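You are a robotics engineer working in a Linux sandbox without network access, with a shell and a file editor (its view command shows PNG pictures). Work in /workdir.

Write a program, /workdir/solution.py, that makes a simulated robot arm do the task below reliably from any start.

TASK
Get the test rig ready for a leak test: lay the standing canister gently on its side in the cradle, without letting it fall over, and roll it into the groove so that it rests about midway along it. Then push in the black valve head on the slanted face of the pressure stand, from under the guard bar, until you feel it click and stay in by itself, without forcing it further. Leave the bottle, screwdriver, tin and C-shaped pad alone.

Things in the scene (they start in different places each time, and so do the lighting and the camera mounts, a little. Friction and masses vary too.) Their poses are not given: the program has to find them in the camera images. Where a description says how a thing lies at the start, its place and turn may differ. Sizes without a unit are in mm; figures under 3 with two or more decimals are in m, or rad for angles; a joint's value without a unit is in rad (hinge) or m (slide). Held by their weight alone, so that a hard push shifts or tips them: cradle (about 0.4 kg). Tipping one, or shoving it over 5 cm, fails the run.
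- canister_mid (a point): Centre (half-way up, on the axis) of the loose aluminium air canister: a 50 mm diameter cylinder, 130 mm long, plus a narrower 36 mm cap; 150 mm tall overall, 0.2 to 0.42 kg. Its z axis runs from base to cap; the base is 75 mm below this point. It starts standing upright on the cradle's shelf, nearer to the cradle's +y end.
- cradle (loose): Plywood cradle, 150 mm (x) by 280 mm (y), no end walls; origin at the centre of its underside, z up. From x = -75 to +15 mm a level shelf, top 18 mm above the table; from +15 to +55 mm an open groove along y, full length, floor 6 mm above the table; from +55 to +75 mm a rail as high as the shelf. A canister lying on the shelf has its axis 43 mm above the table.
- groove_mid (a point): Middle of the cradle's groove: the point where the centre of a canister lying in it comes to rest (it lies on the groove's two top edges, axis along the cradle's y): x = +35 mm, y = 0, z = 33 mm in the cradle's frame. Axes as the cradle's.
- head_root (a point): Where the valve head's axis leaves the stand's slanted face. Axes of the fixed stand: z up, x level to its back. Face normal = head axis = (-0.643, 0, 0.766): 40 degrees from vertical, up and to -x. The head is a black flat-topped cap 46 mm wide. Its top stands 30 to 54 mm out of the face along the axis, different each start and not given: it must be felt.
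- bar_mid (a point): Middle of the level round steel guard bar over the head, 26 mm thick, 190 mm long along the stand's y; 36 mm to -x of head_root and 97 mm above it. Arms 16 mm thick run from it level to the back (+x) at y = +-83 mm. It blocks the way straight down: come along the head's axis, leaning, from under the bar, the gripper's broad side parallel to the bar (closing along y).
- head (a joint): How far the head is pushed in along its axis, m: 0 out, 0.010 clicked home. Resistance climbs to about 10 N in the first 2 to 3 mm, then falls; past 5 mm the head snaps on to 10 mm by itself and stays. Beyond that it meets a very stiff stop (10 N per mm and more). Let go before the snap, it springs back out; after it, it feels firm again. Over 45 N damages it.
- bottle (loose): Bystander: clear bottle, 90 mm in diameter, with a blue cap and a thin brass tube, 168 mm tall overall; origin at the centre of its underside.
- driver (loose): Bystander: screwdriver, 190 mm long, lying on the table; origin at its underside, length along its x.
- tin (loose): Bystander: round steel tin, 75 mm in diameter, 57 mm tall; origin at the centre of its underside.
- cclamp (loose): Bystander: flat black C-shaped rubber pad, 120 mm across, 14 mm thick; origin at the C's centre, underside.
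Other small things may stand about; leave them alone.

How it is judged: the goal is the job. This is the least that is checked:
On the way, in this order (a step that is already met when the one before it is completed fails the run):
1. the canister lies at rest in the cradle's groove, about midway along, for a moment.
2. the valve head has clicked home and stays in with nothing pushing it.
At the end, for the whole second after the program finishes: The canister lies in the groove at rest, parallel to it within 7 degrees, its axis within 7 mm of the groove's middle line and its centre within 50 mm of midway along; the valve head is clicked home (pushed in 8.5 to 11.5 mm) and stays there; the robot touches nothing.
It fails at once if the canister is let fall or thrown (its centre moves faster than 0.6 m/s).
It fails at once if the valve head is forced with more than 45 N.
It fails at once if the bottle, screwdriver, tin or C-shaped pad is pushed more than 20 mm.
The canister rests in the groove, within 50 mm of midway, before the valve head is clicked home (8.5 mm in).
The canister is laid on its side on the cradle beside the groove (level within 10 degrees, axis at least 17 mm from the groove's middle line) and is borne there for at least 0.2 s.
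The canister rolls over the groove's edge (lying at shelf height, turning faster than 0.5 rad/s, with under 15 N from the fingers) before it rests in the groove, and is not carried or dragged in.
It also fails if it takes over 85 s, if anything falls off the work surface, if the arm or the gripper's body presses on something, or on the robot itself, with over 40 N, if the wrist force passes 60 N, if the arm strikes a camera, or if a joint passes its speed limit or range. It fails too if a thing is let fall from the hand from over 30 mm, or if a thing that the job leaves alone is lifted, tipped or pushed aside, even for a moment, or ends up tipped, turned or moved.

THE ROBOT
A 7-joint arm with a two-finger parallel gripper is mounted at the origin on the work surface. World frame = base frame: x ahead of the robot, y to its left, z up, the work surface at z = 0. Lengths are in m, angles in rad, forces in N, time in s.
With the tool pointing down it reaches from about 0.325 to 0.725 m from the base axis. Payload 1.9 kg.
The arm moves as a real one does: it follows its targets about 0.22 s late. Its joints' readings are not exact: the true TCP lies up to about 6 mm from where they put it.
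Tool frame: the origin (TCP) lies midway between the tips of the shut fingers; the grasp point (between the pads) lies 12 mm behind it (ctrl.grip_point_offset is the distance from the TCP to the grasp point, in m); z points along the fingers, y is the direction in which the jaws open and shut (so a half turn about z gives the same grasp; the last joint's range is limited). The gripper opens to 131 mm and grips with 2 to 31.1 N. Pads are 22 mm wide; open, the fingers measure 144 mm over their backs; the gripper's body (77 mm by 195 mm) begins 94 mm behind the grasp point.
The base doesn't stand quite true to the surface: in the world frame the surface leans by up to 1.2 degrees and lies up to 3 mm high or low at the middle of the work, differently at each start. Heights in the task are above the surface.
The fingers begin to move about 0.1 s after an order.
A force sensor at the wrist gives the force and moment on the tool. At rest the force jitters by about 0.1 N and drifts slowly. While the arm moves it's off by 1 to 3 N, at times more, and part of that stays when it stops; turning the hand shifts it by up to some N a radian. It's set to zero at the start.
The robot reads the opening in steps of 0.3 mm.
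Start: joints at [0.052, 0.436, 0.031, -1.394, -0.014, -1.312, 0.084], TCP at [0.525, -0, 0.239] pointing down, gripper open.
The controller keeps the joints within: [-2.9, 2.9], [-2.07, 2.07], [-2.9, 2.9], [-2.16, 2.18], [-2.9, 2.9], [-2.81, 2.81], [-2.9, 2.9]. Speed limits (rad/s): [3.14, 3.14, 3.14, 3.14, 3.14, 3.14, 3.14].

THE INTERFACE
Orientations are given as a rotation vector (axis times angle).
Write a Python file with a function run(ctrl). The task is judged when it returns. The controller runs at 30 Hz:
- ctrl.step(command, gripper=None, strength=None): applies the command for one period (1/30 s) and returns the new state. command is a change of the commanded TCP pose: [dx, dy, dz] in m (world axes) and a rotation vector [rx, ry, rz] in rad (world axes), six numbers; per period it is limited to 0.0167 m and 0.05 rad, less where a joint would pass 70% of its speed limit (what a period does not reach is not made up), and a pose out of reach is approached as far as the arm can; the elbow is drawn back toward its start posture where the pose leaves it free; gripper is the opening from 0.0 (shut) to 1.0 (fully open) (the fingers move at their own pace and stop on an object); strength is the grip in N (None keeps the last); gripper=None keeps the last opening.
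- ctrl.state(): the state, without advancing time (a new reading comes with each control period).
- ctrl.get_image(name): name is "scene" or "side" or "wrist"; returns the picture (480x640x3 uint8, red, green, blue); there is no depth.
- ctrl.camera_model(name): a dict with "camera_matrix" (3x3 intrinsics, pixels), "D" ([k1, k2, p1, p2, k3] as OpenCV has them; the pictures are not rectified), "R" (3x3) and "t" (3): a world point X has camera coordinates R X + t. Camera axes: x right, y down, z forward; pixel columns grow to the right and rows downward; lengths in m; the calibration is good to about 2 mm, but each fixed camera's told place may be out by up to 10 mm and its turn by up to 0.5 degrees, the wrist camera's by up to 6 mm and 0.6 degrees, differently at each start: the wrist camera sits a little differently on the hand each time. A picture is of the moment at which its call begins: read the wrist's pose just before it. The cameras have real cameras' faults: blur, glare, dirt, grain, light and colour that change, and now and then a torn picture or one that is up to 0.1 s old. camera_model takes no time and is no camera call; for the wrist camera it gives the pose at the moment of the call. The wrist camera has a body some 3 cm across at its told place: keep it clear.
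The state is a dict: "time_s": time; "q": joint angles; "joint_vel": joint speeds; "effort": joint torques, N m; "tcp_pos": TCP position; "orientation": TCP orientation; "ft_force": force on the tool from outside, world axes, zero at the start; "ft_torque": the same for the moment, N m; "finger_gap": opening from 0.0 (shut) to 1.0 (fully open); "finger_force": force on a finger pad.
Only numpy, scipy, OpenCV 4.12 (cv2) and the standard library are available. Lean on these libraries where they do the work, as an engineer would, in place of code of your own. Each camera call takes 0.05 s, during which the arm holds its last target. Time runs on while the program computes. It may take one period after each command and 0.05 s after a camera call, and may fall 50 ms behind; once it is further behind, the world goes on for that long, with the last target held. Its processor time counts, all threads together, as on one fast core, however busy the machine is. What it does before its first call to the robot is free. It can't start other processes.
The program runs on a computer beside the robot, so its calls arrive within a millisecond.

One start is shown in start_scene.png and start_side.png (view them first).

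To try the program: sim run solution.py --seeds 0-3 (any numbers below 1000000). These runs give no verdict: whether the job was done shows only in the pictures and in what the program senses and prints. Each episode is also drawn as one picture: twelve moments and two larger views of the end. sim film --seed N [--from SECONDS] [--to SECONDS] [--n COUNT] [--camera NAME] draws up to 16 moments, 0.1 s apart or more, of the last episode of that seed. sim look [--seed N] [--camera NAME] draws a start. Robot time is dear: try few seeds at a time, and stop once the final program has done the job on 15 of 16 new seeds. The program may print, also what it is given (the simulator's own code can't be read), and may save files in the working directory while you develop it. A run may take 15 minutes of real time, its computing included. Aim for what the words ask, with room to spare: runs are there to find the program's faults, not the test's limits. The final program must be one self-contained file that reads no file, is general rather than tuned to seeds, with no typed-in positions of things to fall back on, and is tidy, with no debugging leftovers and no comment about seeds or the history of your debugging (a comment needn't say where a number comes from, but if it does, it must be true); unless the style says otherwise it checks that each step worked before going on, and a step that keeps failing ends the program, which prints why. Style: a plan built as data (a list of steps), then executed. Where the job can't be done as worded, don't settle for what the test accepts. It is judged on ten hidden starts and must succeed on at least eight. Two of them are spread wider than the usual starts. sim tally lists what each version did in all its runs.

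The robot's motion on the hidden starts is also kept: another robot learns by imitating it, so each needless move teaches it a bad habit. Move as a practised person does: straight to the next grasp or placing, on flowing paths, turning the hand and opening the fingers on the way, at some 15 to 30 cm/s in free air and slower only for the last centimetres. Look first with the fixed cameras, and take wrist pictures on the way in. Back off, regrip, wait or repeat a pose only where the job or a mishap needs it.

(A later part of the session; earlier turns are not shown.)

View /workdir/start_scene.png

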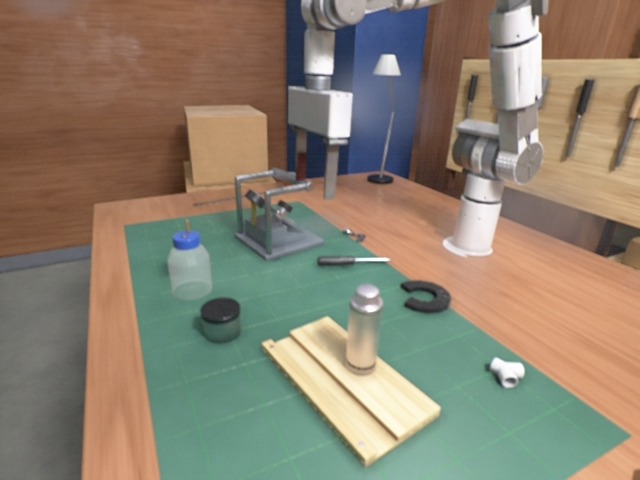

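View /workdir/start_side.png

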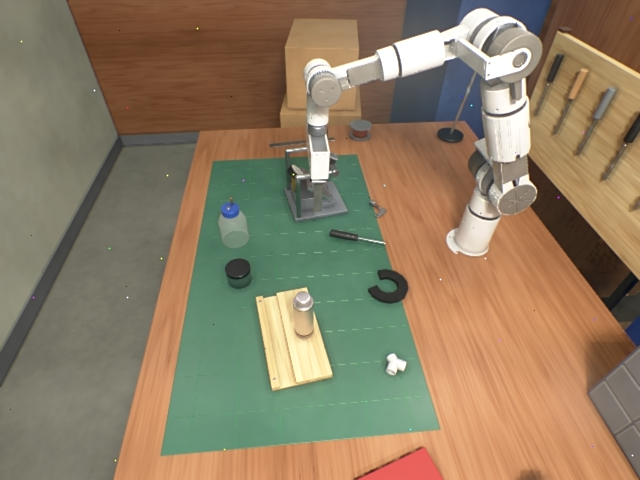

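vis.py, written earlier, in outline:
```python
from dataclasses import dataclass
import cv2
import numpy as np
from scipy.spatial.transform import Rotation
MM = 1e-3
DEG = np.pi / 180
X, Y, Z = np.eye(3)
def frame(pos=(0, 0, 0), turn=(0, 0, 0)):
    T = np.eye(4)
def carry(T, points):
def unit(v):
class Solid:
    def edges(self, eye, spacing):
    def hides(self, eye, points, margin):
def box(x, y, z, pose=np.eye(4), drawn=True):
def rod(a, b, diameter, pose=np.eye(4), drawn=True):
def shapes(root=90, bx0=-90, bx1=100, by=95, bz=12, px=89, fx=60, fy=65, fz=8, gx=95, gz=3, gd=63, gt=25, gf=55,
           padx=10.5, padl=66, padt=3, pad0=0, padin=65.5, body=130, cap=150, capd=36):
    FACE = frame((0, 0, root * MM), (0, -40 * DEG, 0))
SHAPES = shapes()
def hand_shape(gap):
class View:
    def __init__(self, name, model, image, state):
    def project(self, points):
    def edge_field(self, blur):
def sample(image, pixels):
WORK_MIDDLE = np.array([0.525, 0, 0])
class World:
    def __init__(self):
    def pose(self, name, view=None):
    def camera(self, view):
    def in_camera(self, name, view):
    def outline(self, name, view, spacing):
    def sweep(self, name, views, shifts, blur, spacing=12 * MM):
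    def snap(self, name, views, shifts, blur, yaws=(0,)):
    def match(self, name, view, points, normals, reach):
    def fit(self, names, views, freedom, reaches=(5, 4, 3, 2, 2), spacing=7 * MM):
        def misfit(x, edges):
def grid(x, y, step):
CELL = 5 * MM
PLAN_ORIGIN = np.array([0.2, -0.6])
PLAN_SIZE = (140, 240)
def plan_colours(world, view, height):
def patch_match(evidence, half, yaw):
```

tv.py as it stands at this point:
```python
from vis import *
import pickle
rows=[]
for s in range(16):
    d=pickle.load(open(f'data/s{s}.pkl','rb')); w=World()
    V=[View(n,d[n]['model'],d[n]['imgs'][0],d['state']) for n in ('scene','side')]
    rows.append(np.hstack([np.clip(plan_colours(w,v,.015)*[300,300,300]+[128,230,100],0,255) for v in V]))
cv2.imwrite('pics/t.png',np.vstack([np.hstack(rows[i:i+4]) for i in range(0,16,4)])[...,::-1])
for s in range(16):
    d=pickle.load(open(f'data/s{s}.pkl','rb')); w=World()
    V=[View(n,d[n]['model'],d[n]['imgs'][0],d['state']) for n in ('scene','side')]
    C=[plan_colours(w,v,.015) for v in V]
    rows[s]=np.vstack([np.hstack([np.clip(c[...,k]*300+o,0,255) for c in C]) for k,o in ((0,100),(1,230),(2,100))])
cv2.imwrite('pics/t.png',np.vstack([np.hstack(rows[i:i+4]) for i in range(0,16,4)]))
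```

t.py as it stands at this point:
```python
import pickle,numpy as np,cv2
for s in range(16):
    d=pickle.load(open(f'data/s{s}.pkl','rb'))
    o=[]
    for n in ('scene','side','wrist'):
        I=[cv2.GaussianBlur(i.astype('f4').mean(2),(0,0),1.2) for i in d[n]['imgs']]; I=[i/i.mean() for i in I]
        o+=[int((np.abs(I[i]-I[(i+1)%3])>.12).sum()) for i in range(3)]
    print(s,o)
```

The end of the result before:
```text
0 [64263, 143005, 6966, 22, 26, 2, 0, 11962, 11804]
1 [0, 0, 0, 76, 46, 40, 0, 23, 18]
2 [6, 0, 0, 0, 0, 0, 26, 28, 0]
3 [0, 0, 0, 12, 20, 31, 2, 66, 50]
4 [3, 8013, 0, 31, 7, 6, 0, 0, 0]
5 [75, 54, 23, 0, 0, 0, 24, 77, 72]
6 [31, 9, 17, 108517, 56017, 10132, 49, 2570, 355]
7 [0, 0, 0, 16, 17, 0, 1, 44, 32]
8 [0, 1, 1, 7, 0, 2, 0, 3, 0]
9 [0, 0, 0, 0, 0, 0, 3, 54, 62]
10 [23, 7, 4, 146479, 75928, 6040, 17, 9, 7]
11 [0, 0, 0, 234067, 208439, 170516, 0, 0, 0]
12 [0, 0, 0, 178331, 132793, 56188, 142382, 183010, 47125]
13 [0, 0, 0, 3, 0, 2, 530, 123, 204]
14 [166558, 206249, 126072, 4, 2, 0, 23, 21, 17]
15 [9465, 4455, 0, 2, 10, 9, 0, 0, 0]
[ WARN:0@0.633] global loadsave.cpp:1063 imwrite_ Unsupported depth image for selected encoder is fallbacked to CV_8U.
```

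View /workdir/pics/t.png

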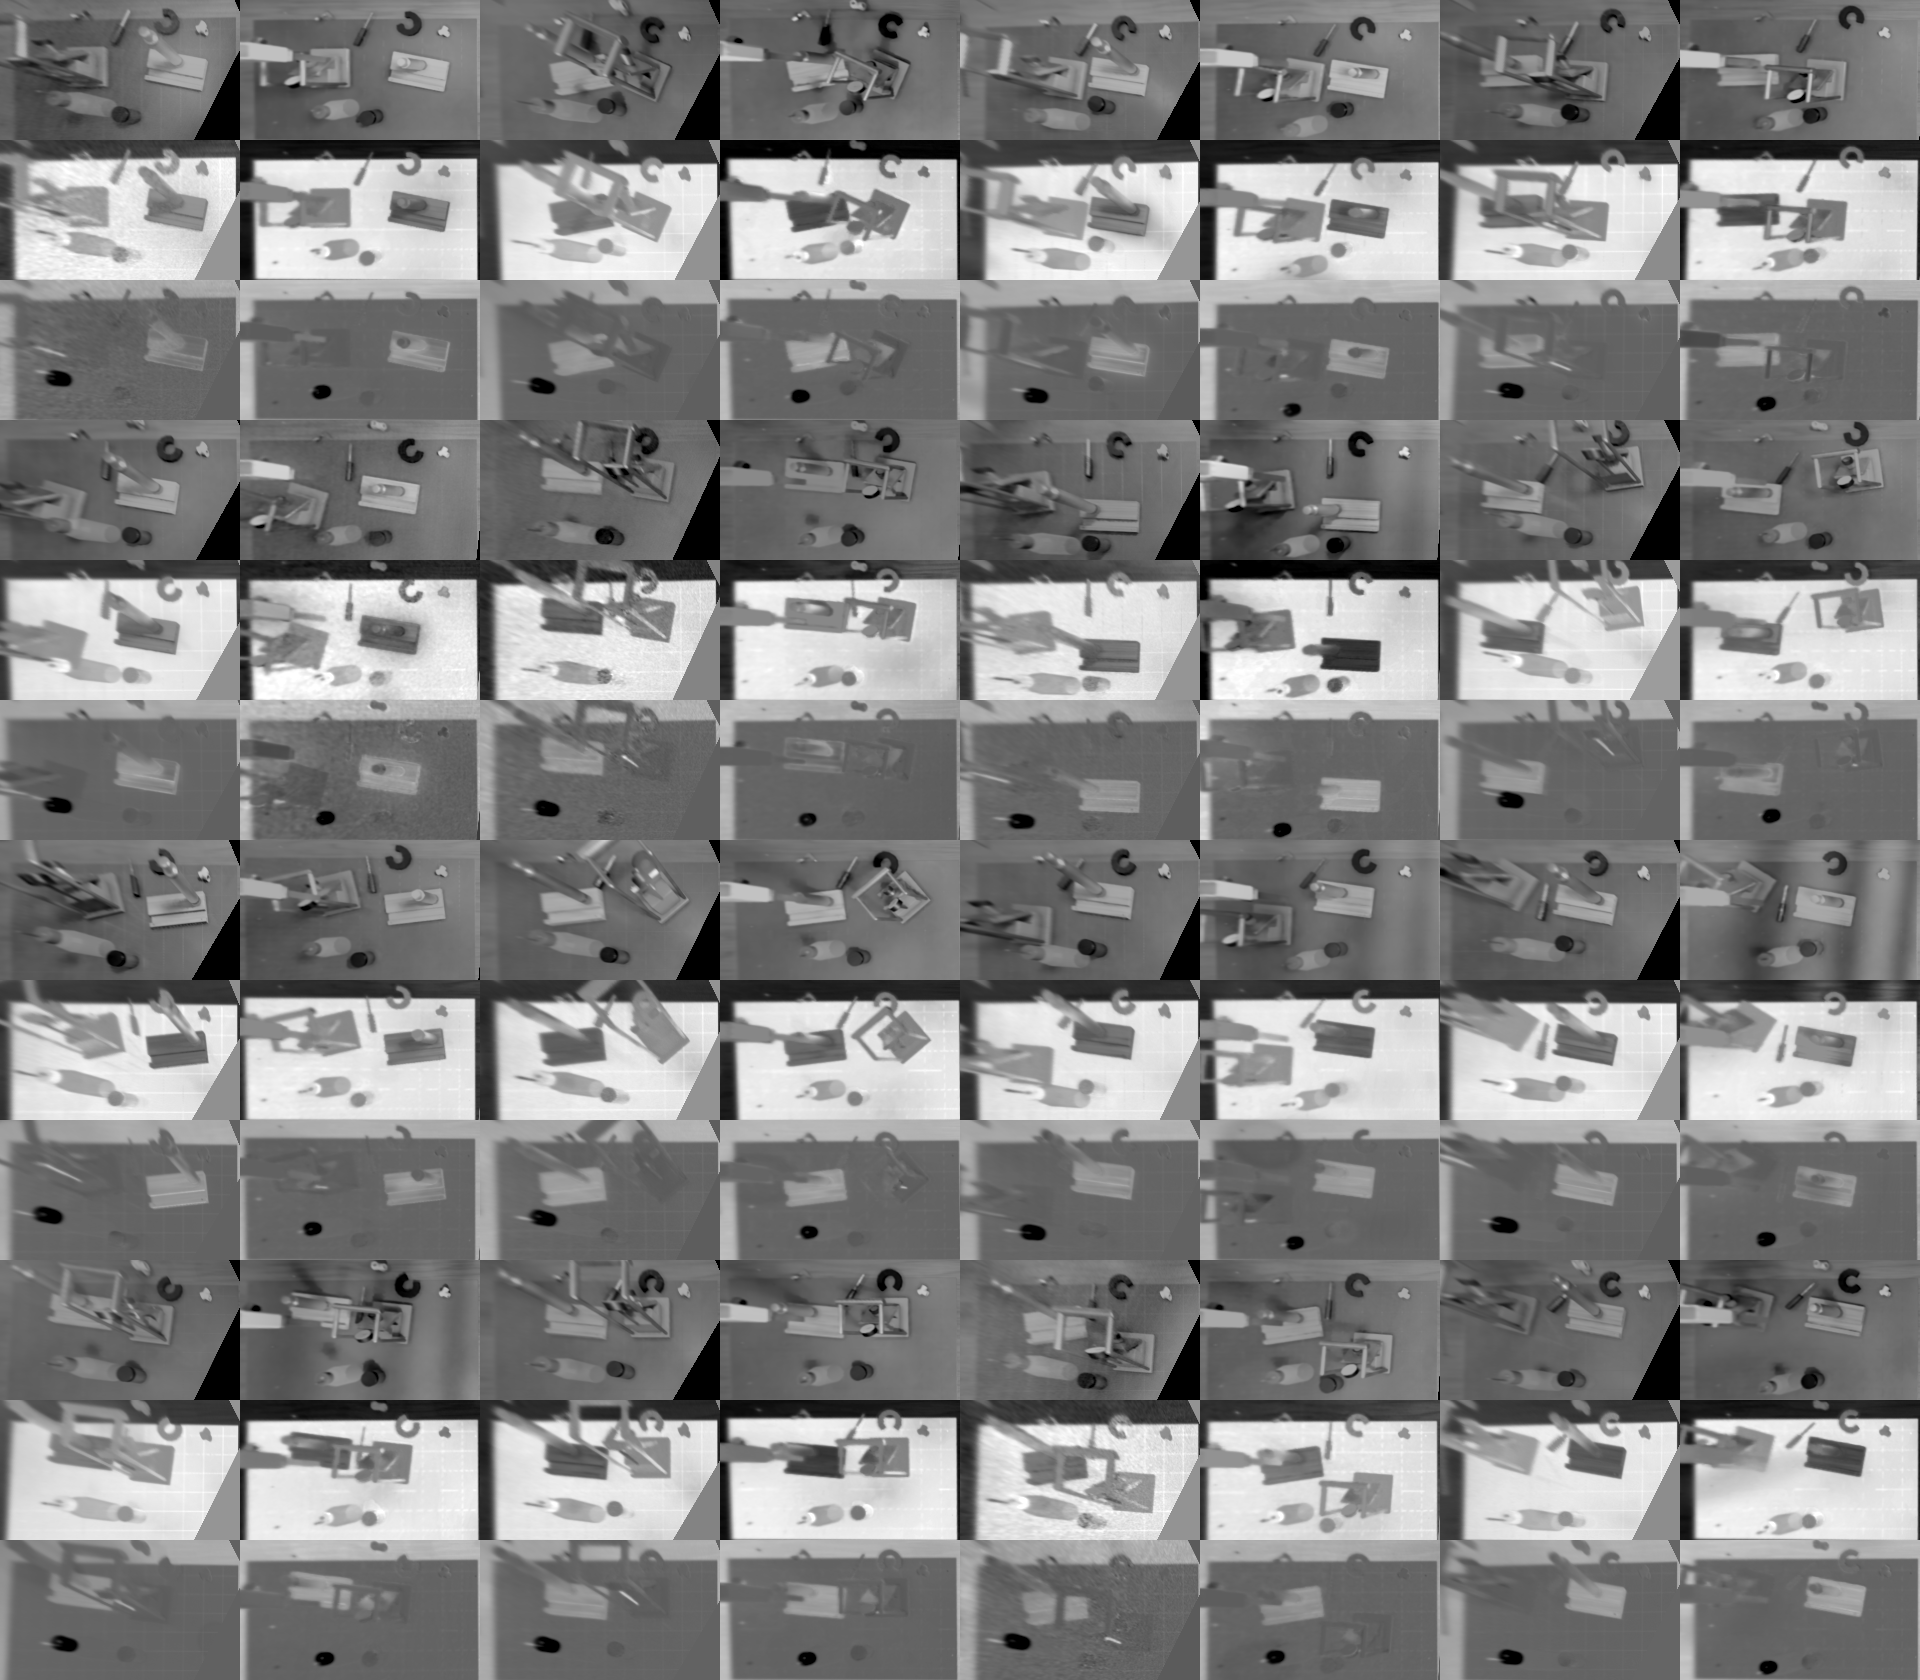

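```bash
cd /workdir; cat >> vis.py <<'E'


def planar(shift, turn):
    return (shift, shift, 0, 0, 0, turn)


def loose(shift, turn):
    return (shift,) * 3 + (turn,) * 3


def calibrate_wrist(world, view):
    """Finds how the wrist camera sits on the hand from the finger pads in its picture."""
    shifts = grid(9 * MM, 9 * MM, 0.75 * MM)
    shift = view.hand[:3, :3] @ shifts[world.sweep("pads", [view], shifts, 1.5, 3 * MM).argmax()]
    world.state["wrist"][:3] = -view.told[:3, :3].T @ shift
    return world.fit(["pads"], [view], {"wrist": loose(3 * MM, 0.25 * DEG)}, spacing=2 * MM)


def find_things(world, fixed, wrist):
    """Finds cradle, stand and canister; returns the share of each one's edges that the pictures bear out."""
    plans = np.array([plan_colours(world, view, 15 * MM) for view in fixed])
    not_mat = np.clip(-plans[..., 1] / 0.2, 0, 1)
    yellow = np.clip(plans[..., 2] / 0.1 - 0.4, 0, 1)
    yaws = np.arange(-90, 90, 6) * DEG
    wood, grey = (not_mat * yellow).mean(0), (not_mat * (1 - yellow)).min(0)
    place, k = peak(np.array([patch_match(wood, (75 * MM, 140 * MM), yaw) for yaw in yaws]))
    world.state["cradle"] = np.r_[place, 0, 0, 0, yaws[k]]
    place, _ = peak(patch_match(grey, (95 * MM, 95 * MM), 0) + cv2.blur(grey, (30, 30)))
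    world.state["stand"] = np.r_[place, 0, 0, 0, np.arctan2(place[1], place[0])]
    tk('plan')
    s1=world.snap("stand", fixed, grid(90 * MM, 90 * MM, 7.5 * MM), 2, np.arange(-63, 64, 7) * DEG)
    tk('stand')
    s2=world.snap("cradle", fixed, grid(20 * MM, 40 * MM, 4 * MM), 1.5, np.arange(-9, 10, 3) * DEG)
    tk('cradle')
    cameras = {view.name: loose(5 * MM, 0.3 * DEG) for view in fixed}
    poses = {"cradle": planar(8 * MM, 3 * DEG), "stand": planar(8 * MM, 4 * DEG)}
    table = {"table": (0, 0, 3 * MM, 0.6 * DEG, 0.6 * DEG, 0)}
    world.fit(list(poses), fixed, poses | table | cameras)
    tk('fit')
    world.state["canister"] = world.state["cradle"].copy()
    s3=world.snap("canister", fixed, grid(60 * MM, 125 * MM, 4 * MM), 1.5)
    tk('can')
    poses["canister"] = planar(5 * MM, 0)
    r=world.fit(list(poses), fixed + [wrist], poses | table | cameras, (9, 7, 5, 3, 2, 2))
    tk('fit2')
    return s1,s2,s3,r
import time
TK={}
def tk(n,l=[0]):
    t=time.process_time(); TK[n]=round(t-l[0],2); l[0]=t
E
cat > draw.py <<'E'
import numpy as np,cv2
def draw(V,w,v,names,crop=None,z=2):
    im=cv2.resize(v.image[...,::-1],None,fx=z,fy=z,interpolation=cv2.INTER_CUBIC)
    for n in names:
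        p,_=w.outline(n,v,.005)
        for u in v.project(V.carry(w.in_camera(n,v),p)): cv2.circle(im,tuple(np.int32((u+.5)*z)),1,dict(stand=(0,0,255),cradle=(255,0,0),canister=(255,0,255),pads=(0,255,255))[n],-1)
    if crop: im=im[crop[1]*z:crop[3]*z,crop[0]*z:crop[2]*z]
    return im
def tile(ims,c):
    ims=list(ims)
    while len(ims)%c: ims.append(ims[0]*0)
    return np.vstack([np.hstack(ims[i:i+c]) for i in range(0,len(ims),c)])
E
cat > tv.py <<'E'
from vis import *
import vis,pickle,draw
np.set_printoptions(precision=1,suppress=True,linewidth=200)
A=[];B=[];C=[];W={}
k=np.array([1e3]*3+[57.3]*3)
for s in range(16):
    d=pickle.load(open(f'data/s{s}.pkl','rb')); w=World(); tk('0')
    V=[View(n,d[n]['model'],d[n]['imgs'][0],d['state']) for n in ('scene','side','wrist')]; tk('v')
    c=calibrate_wrist(w,V[2]); tk('cal')
    r=find_things(w,V[:2],V[2])
    can=np.linalg.inv(w.pose('cradle'))@w.pose('canister')
    print(s,np.array([c,*r])*100,'cr',(w.state['cradle']*k)[[0,1,5]],'st',(w.state['stand']*k)[[0,1,5]],'can',can[:2,3]*1e3,'tab',(w.state['table']*k)[2:5],'wr',w.state['wrist']*k)
    N=['cradle','stand','canister']; W[s]=w.state
    A.append(draw.draw(vis,w,V[1],N,(210,140,450,400)));B.append(draw.draw(vis,w,V[2],N+['pads'],z=1))
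print(TK)
pickle.dump(W,open('data/W.pkl','wb'))
cv2.imwrite('pics/t.png',draw.tile(A,4));cv2.imwrite('pics/t2.png',draw.tile(B[:12],3))
E
OMP_NUM_THREADS=1 python3 tv.py
```

View /workdir/pics/t.png

```text
0 [46.6 30.2 27.7  4.8 47.4] cr [ 646.8 -612.1  -94. ] st [ 526.4 -167.     0.8] can [  49.5 -114.6] tab [-1.5  0.4  1.1] wr [-1.6 -2.2 -1.   0.   0.  -0. ]
1 [51.9 29.2 27.4 15.6 61.6] cr [ 555.2 -115.2   11.1] st [560.4 220.3 -23.7] can [-42.8  87.5] tab [-1.1 -0.4  0.6] wr [ 4.2 -2.8 -1.1 -0.  -0.  -0. ]
2 [42.8 31.2 38.3 33.2 58.3] cr [575.  185.2  -9.6] st [576.  -85.9  -9.5] can [-33.9  92. ] tab [-1.6  1.3 -0.2] wr [ 0.2 -3.5 -1.9 -0.  -0.   0. ]
3 [44.7 34.9 22.8  6.3 48.4] cr [ 663.3 -626.3  -92.7] st [586.4 122.8  -4.7] can [-46.2 -99.5] tab [-3.2 -0.1 -0.3] wr [ 0.3  1.3 -1.6 -0.   0.   0.1]
4 [59.8 28.1 42.5 32.5 75.5] cr [563.4 136.2  -8.8] st [ 615.  -291.5  -16. ] can [-26.   58.9] tab [-0.1  0.   0.5] wr [-0.1  2.3 -1.1  0.   0.1  0.1]
5 [48.9 32.1 27.2  6.2 51.4] cr [ 649.4 -613.6  -90.6] st [484.9 266.2 -10.4] can [ 54.3 -91.9] tab [-0.9  0.5  0.2] wr [-1.5  4.   1.6  0.   0.1 -0. ]
6 [37.5 34.8 47.3 25.3 57.3] cr [676.  142.6  -2.7] st [ 556.6 -241.8    6.4] can [-22.7 -56. ] tab [3.6 0.3 0. ] wr [-1.2  0.7 -0.   0.  -0.   0. ]
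7 [41.3 29.1 33.  26.6 63.6] cr [ 574.  -254.4   -5.5] st [437.3 303.2   8.1] can [-27.   90.6] tab [ 0.3  0.3 -0.9] wr [ 1.7  0.3  0.4  0.  -0.  -0. ]
8 [55.3 32.8 36.1 33.9 63.9] cr [531.4 275.9   6.1] st [ 461.1 -113.5   13.9] can [-25.  101.9] tab [-0.  -0.5  0.5] wr [ 3.  -1.2  0.5  0.   0.   0.1]
9 [40.5 30.2 39.9 28.5 70.6] cr [ 526.8 -146.6    6.9] st [466.3 294.5  40.1] can [-22.1  79.1] tab [-1.8 -1.2  0.8] wr [-2.   0.1  0.1 -0.   0.   0. ]
10 [55.3 31.2 42.2 26.6 59.6] cr [489.1 112.2  -7.6] st [ 610.6 -252.5   -4.6] can [-26.1   0.1] tab [0.7 0.7 0.5] wr [ 3.9 -2.6 -1.   0.   0.1  0. ]
11 [51.5 28.2 40.5 30.6 63.7] cr [513.3 116.8 -10.2] st [ 409.  -252.9  -31.3] can [-27.   78.1] tab [-2.3 -0.5 -0.5] wr [-1.3 -4.1 -0.6  0.  -0.1 -0.2]
12 [48.1 30.6 38.3 14.2 58. ] cr [ 443.6 -204.1   -6.8] st [498.8 145.9  -6.3] can [-23.6  42.7] tab [-0.3 -1.5 -0.4] wr [ 1.5  1.   0.6  0.  -0.   0. ]
13 [43.2 37.9 42.5 24.1 67.5] cr [ 502.5 -131.2   -5. ] st [476.6 241.4   0.1] can [-40.6  -4.6] tab [ 1.5 -0.4  0.5] wr [-2.5 -0.2  1.5  0.   0.  -0. ]
14 [41.3 30.9 33.6 15.8 53.1] cr [ 533.5 -132.4    8.8] st [658.3 258.7  -3.5] can [-33.1  43. ] tab [-2.3 -0.9 -0.5] wr [-1.2 -2.3 -1.5 -0.   0.  -0. ]
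15 [40.2 23.8 40.  27.8 58.6] cr [480.6 170.4 -10.4] st [ 441.3 -249.4  -16.6] can [-19.1  23.1] tab [ 0.7  0.9 -0.1] wr [ 5.6  0.   1.7  0.1  0.  -0. ]
{'0': 0.04, 'v': 0.02, 'cal': 0.01, 'plan': 0.07, 'stand': 0.33, 'cradle': 0.06, 'fit': 0.04, 'can': 0.01, 'fit2': 0.08}
```

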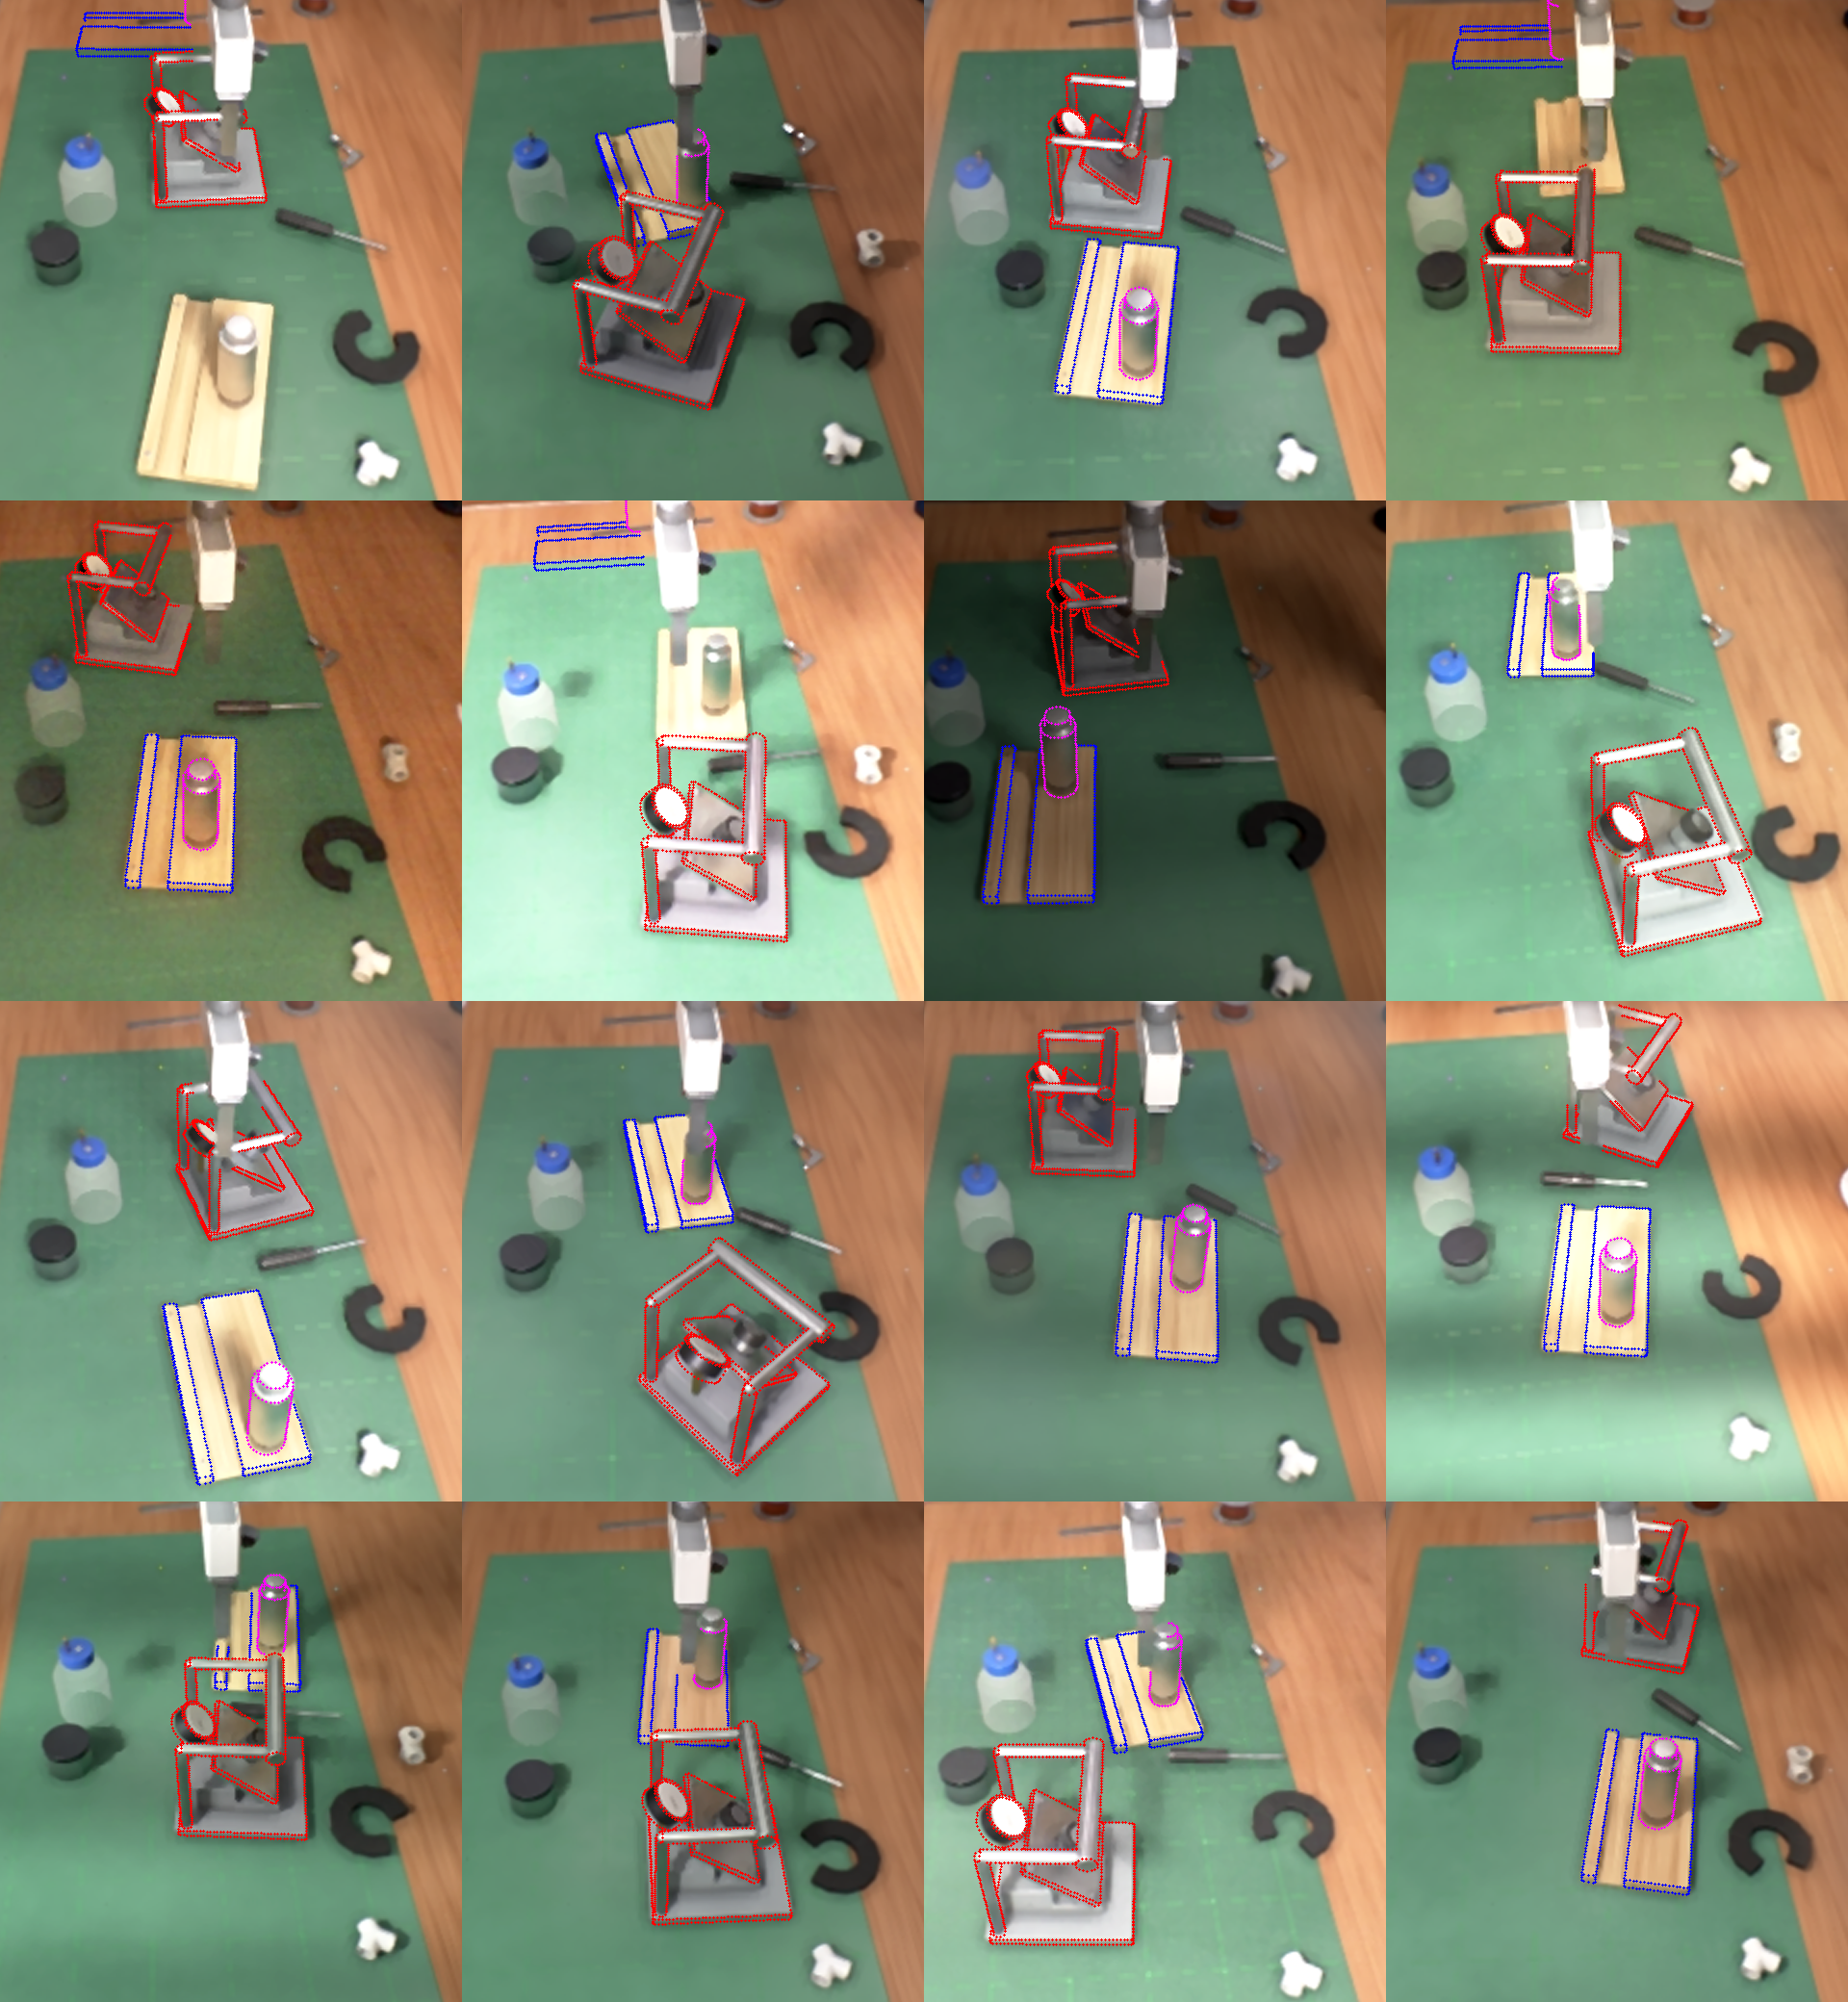

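```bash
cd /workdir; cat > arm.py <<'E'
import numpy as np,cv2
from scipy.spatial.transform import Rotation as Ro
LO=np.array([-2.9,-2.07,-2.9,-2.16,-2.9,-2.81,-2.9]);HI=np.array([2.9,2.07,2.9,2.18,2.9,2.81,2.9])
Q0=np.array([0.052,0.436,0.031,-1.394,-0.014,-1.312,0.084])
AX=np.array([[0,0,1],[0,1,0],[0,0,1],[0,-1,0],[0,0,1],[0,-1,0],[0,0,1.]])
LK=np.array([[0,0,.2818],[0,.083,0],[0,0,.4262],[0,-.0744,0],[0,0,.3526],[0,-.0466,0],[0,0,.3386]])
def fk(q):
    R=np.eye(3);p=np.zeros(3);P=[];A=[]
    for i in range(7):
        P.append(p);A.append(R@AX[i]);R=R@cv2.Rodrigues(AX[i]*q[i])[0];p=p+R@LK[i]
    P=np.array(P);A=np.array(A)
    return p,R@np.diag([-1,-1,1.]),np.vstack([np.cross(A,p-P).T,A.T]),P
def err(q,p,R):
    a,b,J,_=fk(q); return np.r_[p-a,Ro.from_matrix(R@b.T).as_rotvec()],J
E
cat > t.py <<'E'
from arm import *
import pickle
from scipy.optimize import least_squares
np.set_printoptions(precision=2,suppress=True,linewidth=200)
L=pickle.load(open('data/survey.pkl','rb'))['log']
print(max(np.abs(err(l['q'],l['tcp_pos'],Ro.from_rotvec(l['orientation']).as_matrix())[0]).max() for l in L))
for l in L[48:150:3]: print(l['q'],1000*(l['tcp_pos']-l['cp']),np.degrees((Ro.from_rotvec(l['orientation'])*Ro.from_rotvec(l['cr']).inv()).as_rotvec()))
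rng=np.random.default_rng(0)
for r in (.45,.48,.52,.56,.6):
  for s in (.02,.12):
    n=np.array([-.643,0,.766]); p=np.array([r,0,.09])+s*n; R=(Ro.from_euler('y',-40,degrees=True)*Ro.from_rotvec([np.pi,0,0])).as_matrix()
    out=[]
    for k in range(12):
        q0=np.clip(Q0+rng.normal(size=7)*(k>0)*.8,LO+.01,HI-.01)
        o=least_squares(lambda q:np.r_[err(q,p,R)[0]*[1,1,1,.3,.3,.3],.001*(q-Q0)],q0,bounds=(LO,HI)); out.append((o.cost,o.x,np.linalg.norm(o.fun[:6])*1000))
    b=min(out,key=lambda t:t[0]); print(r,s,'local',out[0][1],round(out[0][2],1),'best',b[1],round(b[2],1))
E
python3 t.py
```

```text
0.00013972899242212233
[-0.2   0.44  0.03 -1.21 -0.02 -1.49 -0.16] [ 2.93 -1.13  1.89] [-0.09 -0.27 -0.02]
[-0.2   0.44  0.03 -1.21 -0.02 -1.49 -0.16] [ 4.99 -1.19  2.6 ] [-0.02  0.54  0.16]
[-0.2   0.43  0.03 -1.22 -0.01 -1.48 -0.16] [ 8.83 -1.16  3.46] [0.07 1.88 0.53]
[-0.19  0.41  0.03 -1.25 -0.01 -1.45 -0.16] [12.3  -1.64  4.51] [0.21 3.39 0.82]
[-0.19  0.38  0.01 -1.3  -0.   -1.4  -0.16] [15.88 -1.73  6.02] [0.31 4.75 1.14]
[-0.18  0.34 -0.   -1.36  0.01 -1.34 -0.16] [18.9  -1.69  7.36] [0.38 5.91 1.42]
[-0.17  0.29 -0.02 -1.45  0.02 -1.26 -0.16] [21.21 -1.7   8.62] [0.43 6.79 1.66]
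[-0.16  0.23 -0.04 -1.54  0.03 -1.16 -0.16] [22.78 -1.73  9.7 ] [0.45 7.38 1.81]
[-0.15  0.17 -0.07 -1.63  0.04 -1.06 -0.16] [23.49 -1.82 10.44] [0.46 7.68 1.87]
[-0.13  0.11 -0.09 -1.73  0.04 -0.96 -0.15] [23.41 -1.96 10.9 ] [0.44 7.68 1.85]
[-0.11  0.05 -0.11 -1.83  0.05 -0.85 -0.15] [22.48 -2.17 11.  ] [0.42 7.38 1.74]
[-0.1  -0.   -0.13 -1.92  0.05 -0.75 -0.13] [20.79 -2.23 10.73] [0.42 6.77 1.55]
[-0.08 -0.06 -0.14 -2.01  0.04 -0.65 -0.12] [18.28 -2.32 10.09] [0.38 5.89 1.28]
[-0.05 -0.1  -0.17 -2.08  0.03 -0.57 -0.09] [14.82 -2.75  9.13] [0.25 4.79 0.88]
[ 0.07 -0.12 -0.27 -2.12 -0.02 -0.5  -0.03] [11.03 -3.48  8.54] [0.14 3.71 0.4 ]
[ 0.23 -0.12 -0.4  -2.14 -0.1  -0.46  0.06] [ 7.31 -3.14  7.59] [0.16 2.58 0.06]
[ 0.4  -0.12 -0.54 -2.15 -0.18 -0.43  0.15] [ 4.9  -2.43  6.7 ] [0.26 1.8  0.01]
[ 0.49 -0.12 -0.61 -2.16 -0.22 -0.42  0.21] [ 4.78 -1.42  6.16] [0.34 1.41 0.12]
[ 0.53 -0.12 -0.64 -2.16 -0.24 -0.41  0.23] [ 4.87 -1.33  6.05] [0.39 1.23 0.12]
[ 0.55 -0.12 -0.66 -2.16 -0.25 -0.41  0.24] [ 5.22 -1.47  5.85] [0.36 1.15 0.1 ]
[ 0.56 -0.12 -0.66 -2.16 -0.26 -0.41  0.25] [ 5.52 -1.34  4.95] [0.25 1.25 0.12]
[ 0.56 -0.11 -0.67 -2.16 -0.26 -0.41  0.25] [ 5.78 -0.97  3.76] [0.07 1.38 0.11]
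[ 0.57 -0.11 -0.67 -2.16 -0.26 -0.41  0.25] [5.06 2.26 3.14] [-0.49  0.96 -0.23]
[ 0.58 -0.1  -0.69 -2.15 -0.22 -0.41  0.21] [3.55 7.71 2.12] [-1.31  0.26 -0.88]
[ 0.61 -0.08 -0.75 -2.11 -0.11 -0.43  0.09] [ 1.52 12.82  0.8 ] [-2.25 -0.46 -1.82]
[ 0.62 -0.03 -0.81 -2.06  0.04 -0.47 -0.07] [-1.62 18.34 -1.3 ] [-3.49 -1.09 -2.99]
[ 0.57  0.02 -0.84 -2.01  0.21 -0.53 -0.27] [-5.23 25.21 -3.01] [-4.94 -1.69 -4.13]
[ 0.44  0.08 -0.82 -1.94  0.38 -0.63 -0.47] [-8.58 30.27 -4.07] [-6.23 -2.05 -5.17]
[ 0.28  0.14 -0.78 -1.86  0.51 -0.75 -0.65] [-8.74 34.73 -4.3 ] [-7.1  -2.38 -5.66]
[ 0.12  0.2  -0.73 -1.78  0.59 -0.88 -0.78] [-6.93 37.37 -4.09] [-7.55 -2.74 -5.74]
[-0.03  0.27 -0.67 -1.69  0.65 -1.01 -0.87] [-4.56 38.23 -3.9 ] [-7.64 -3.04 -5.55]
[-0.16  0.33 -0.62 -1.59  0.67 -1.13 -0.93] [-2.52 37.51 -3.95] [-7.44 -3.16 -5.19]
[-0.27  0.39 -0.56 -1.5   0.68 -1.25 -0.96] [-1.02 35.38 -4.23] [-6.99 -3.04 -4.7 ]
[-0.36  0.45 -0.51 -1.41  0.68 -1.35 -0.98] [ 0.34 32.17 -4.53] [-6.29 -2.73 -4.11]
0.45 0.02 local [ 0.86  0.96 -1.32 -2.16  1.89 -0.89 -1.53] 25.9 best [ 0.86  0.96 -1.32 -2.16  1.89 -0.89 -1.53] 25.9
0.45 0.12 local [ 1.17  0.77 -1.57 -2.16  1.48 -0.83 -1.19] 36.8 best [ 1.17  0.77 -1.57 -2.16  1.48 -0.83 -1.19] 36.8
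0.48 0.02 local [ 0.83  1.03 -1.32 -2.16  2.   -0.96 -1.59] 7.6 best [ 0.83  1.03 -1.32 -2.16  2.   -0.96 -1.59] 7.6
0.48 0.12 local [ 1.14  0.72 -1.48 -2.16  1.54 -0.72 -1.25] 20.1 best [ 1.14  0.72 -1.48 -2.16  1.54 -0.72 -1.25] 20.1
0.52 0.02 local [ 0.7   0.75 -1.   -2.1   1.97 -0.6  -1.72] 0.0 best [ 0.7   0.75 -1.   -2.1   1.97 -0.6  -1.72] 0.0
0.52 0.12 local [ 1.04  0.41 -1.12 -2.16  1.39 -0.31 -1.18] 0.2 best [ 1.04  0.41 -1.12 -2.16  1.39 -0.31 -1.18] 0.2
0.56 0.02 local [-0.02  0.36  0.1  -2.16  0.91  0.1  -0.87] 4.6 best [ 0.57  0.68 -0.81 -2.    1.87 -0.45 -1.67] 0.1
0.56 0.12 local [ 0.69  0.25 -0.63 -2.16  0.69 -0.1  -0.54] 0.1 best [ 0.69  0.25 -0.63 -2.16  0.69 -0.1  -0.54] 0.1
0.6 0.02 local [ 0.19  0.48 -0.11 -2.11  0.16  0.13 -0.05] 0.0 best [ 0.19  0.48 -0.11 -2.11  0.16  0.13 -0.05] 0.0
0.6 0.12 local [ 0.45  0.25 -0.37 -2.16  0.18 -0.05 -0.05] 0.0 best [ 0.45  0.25 -0.37 -2.16  0.18 -0.05 -0.05] 0.0
```

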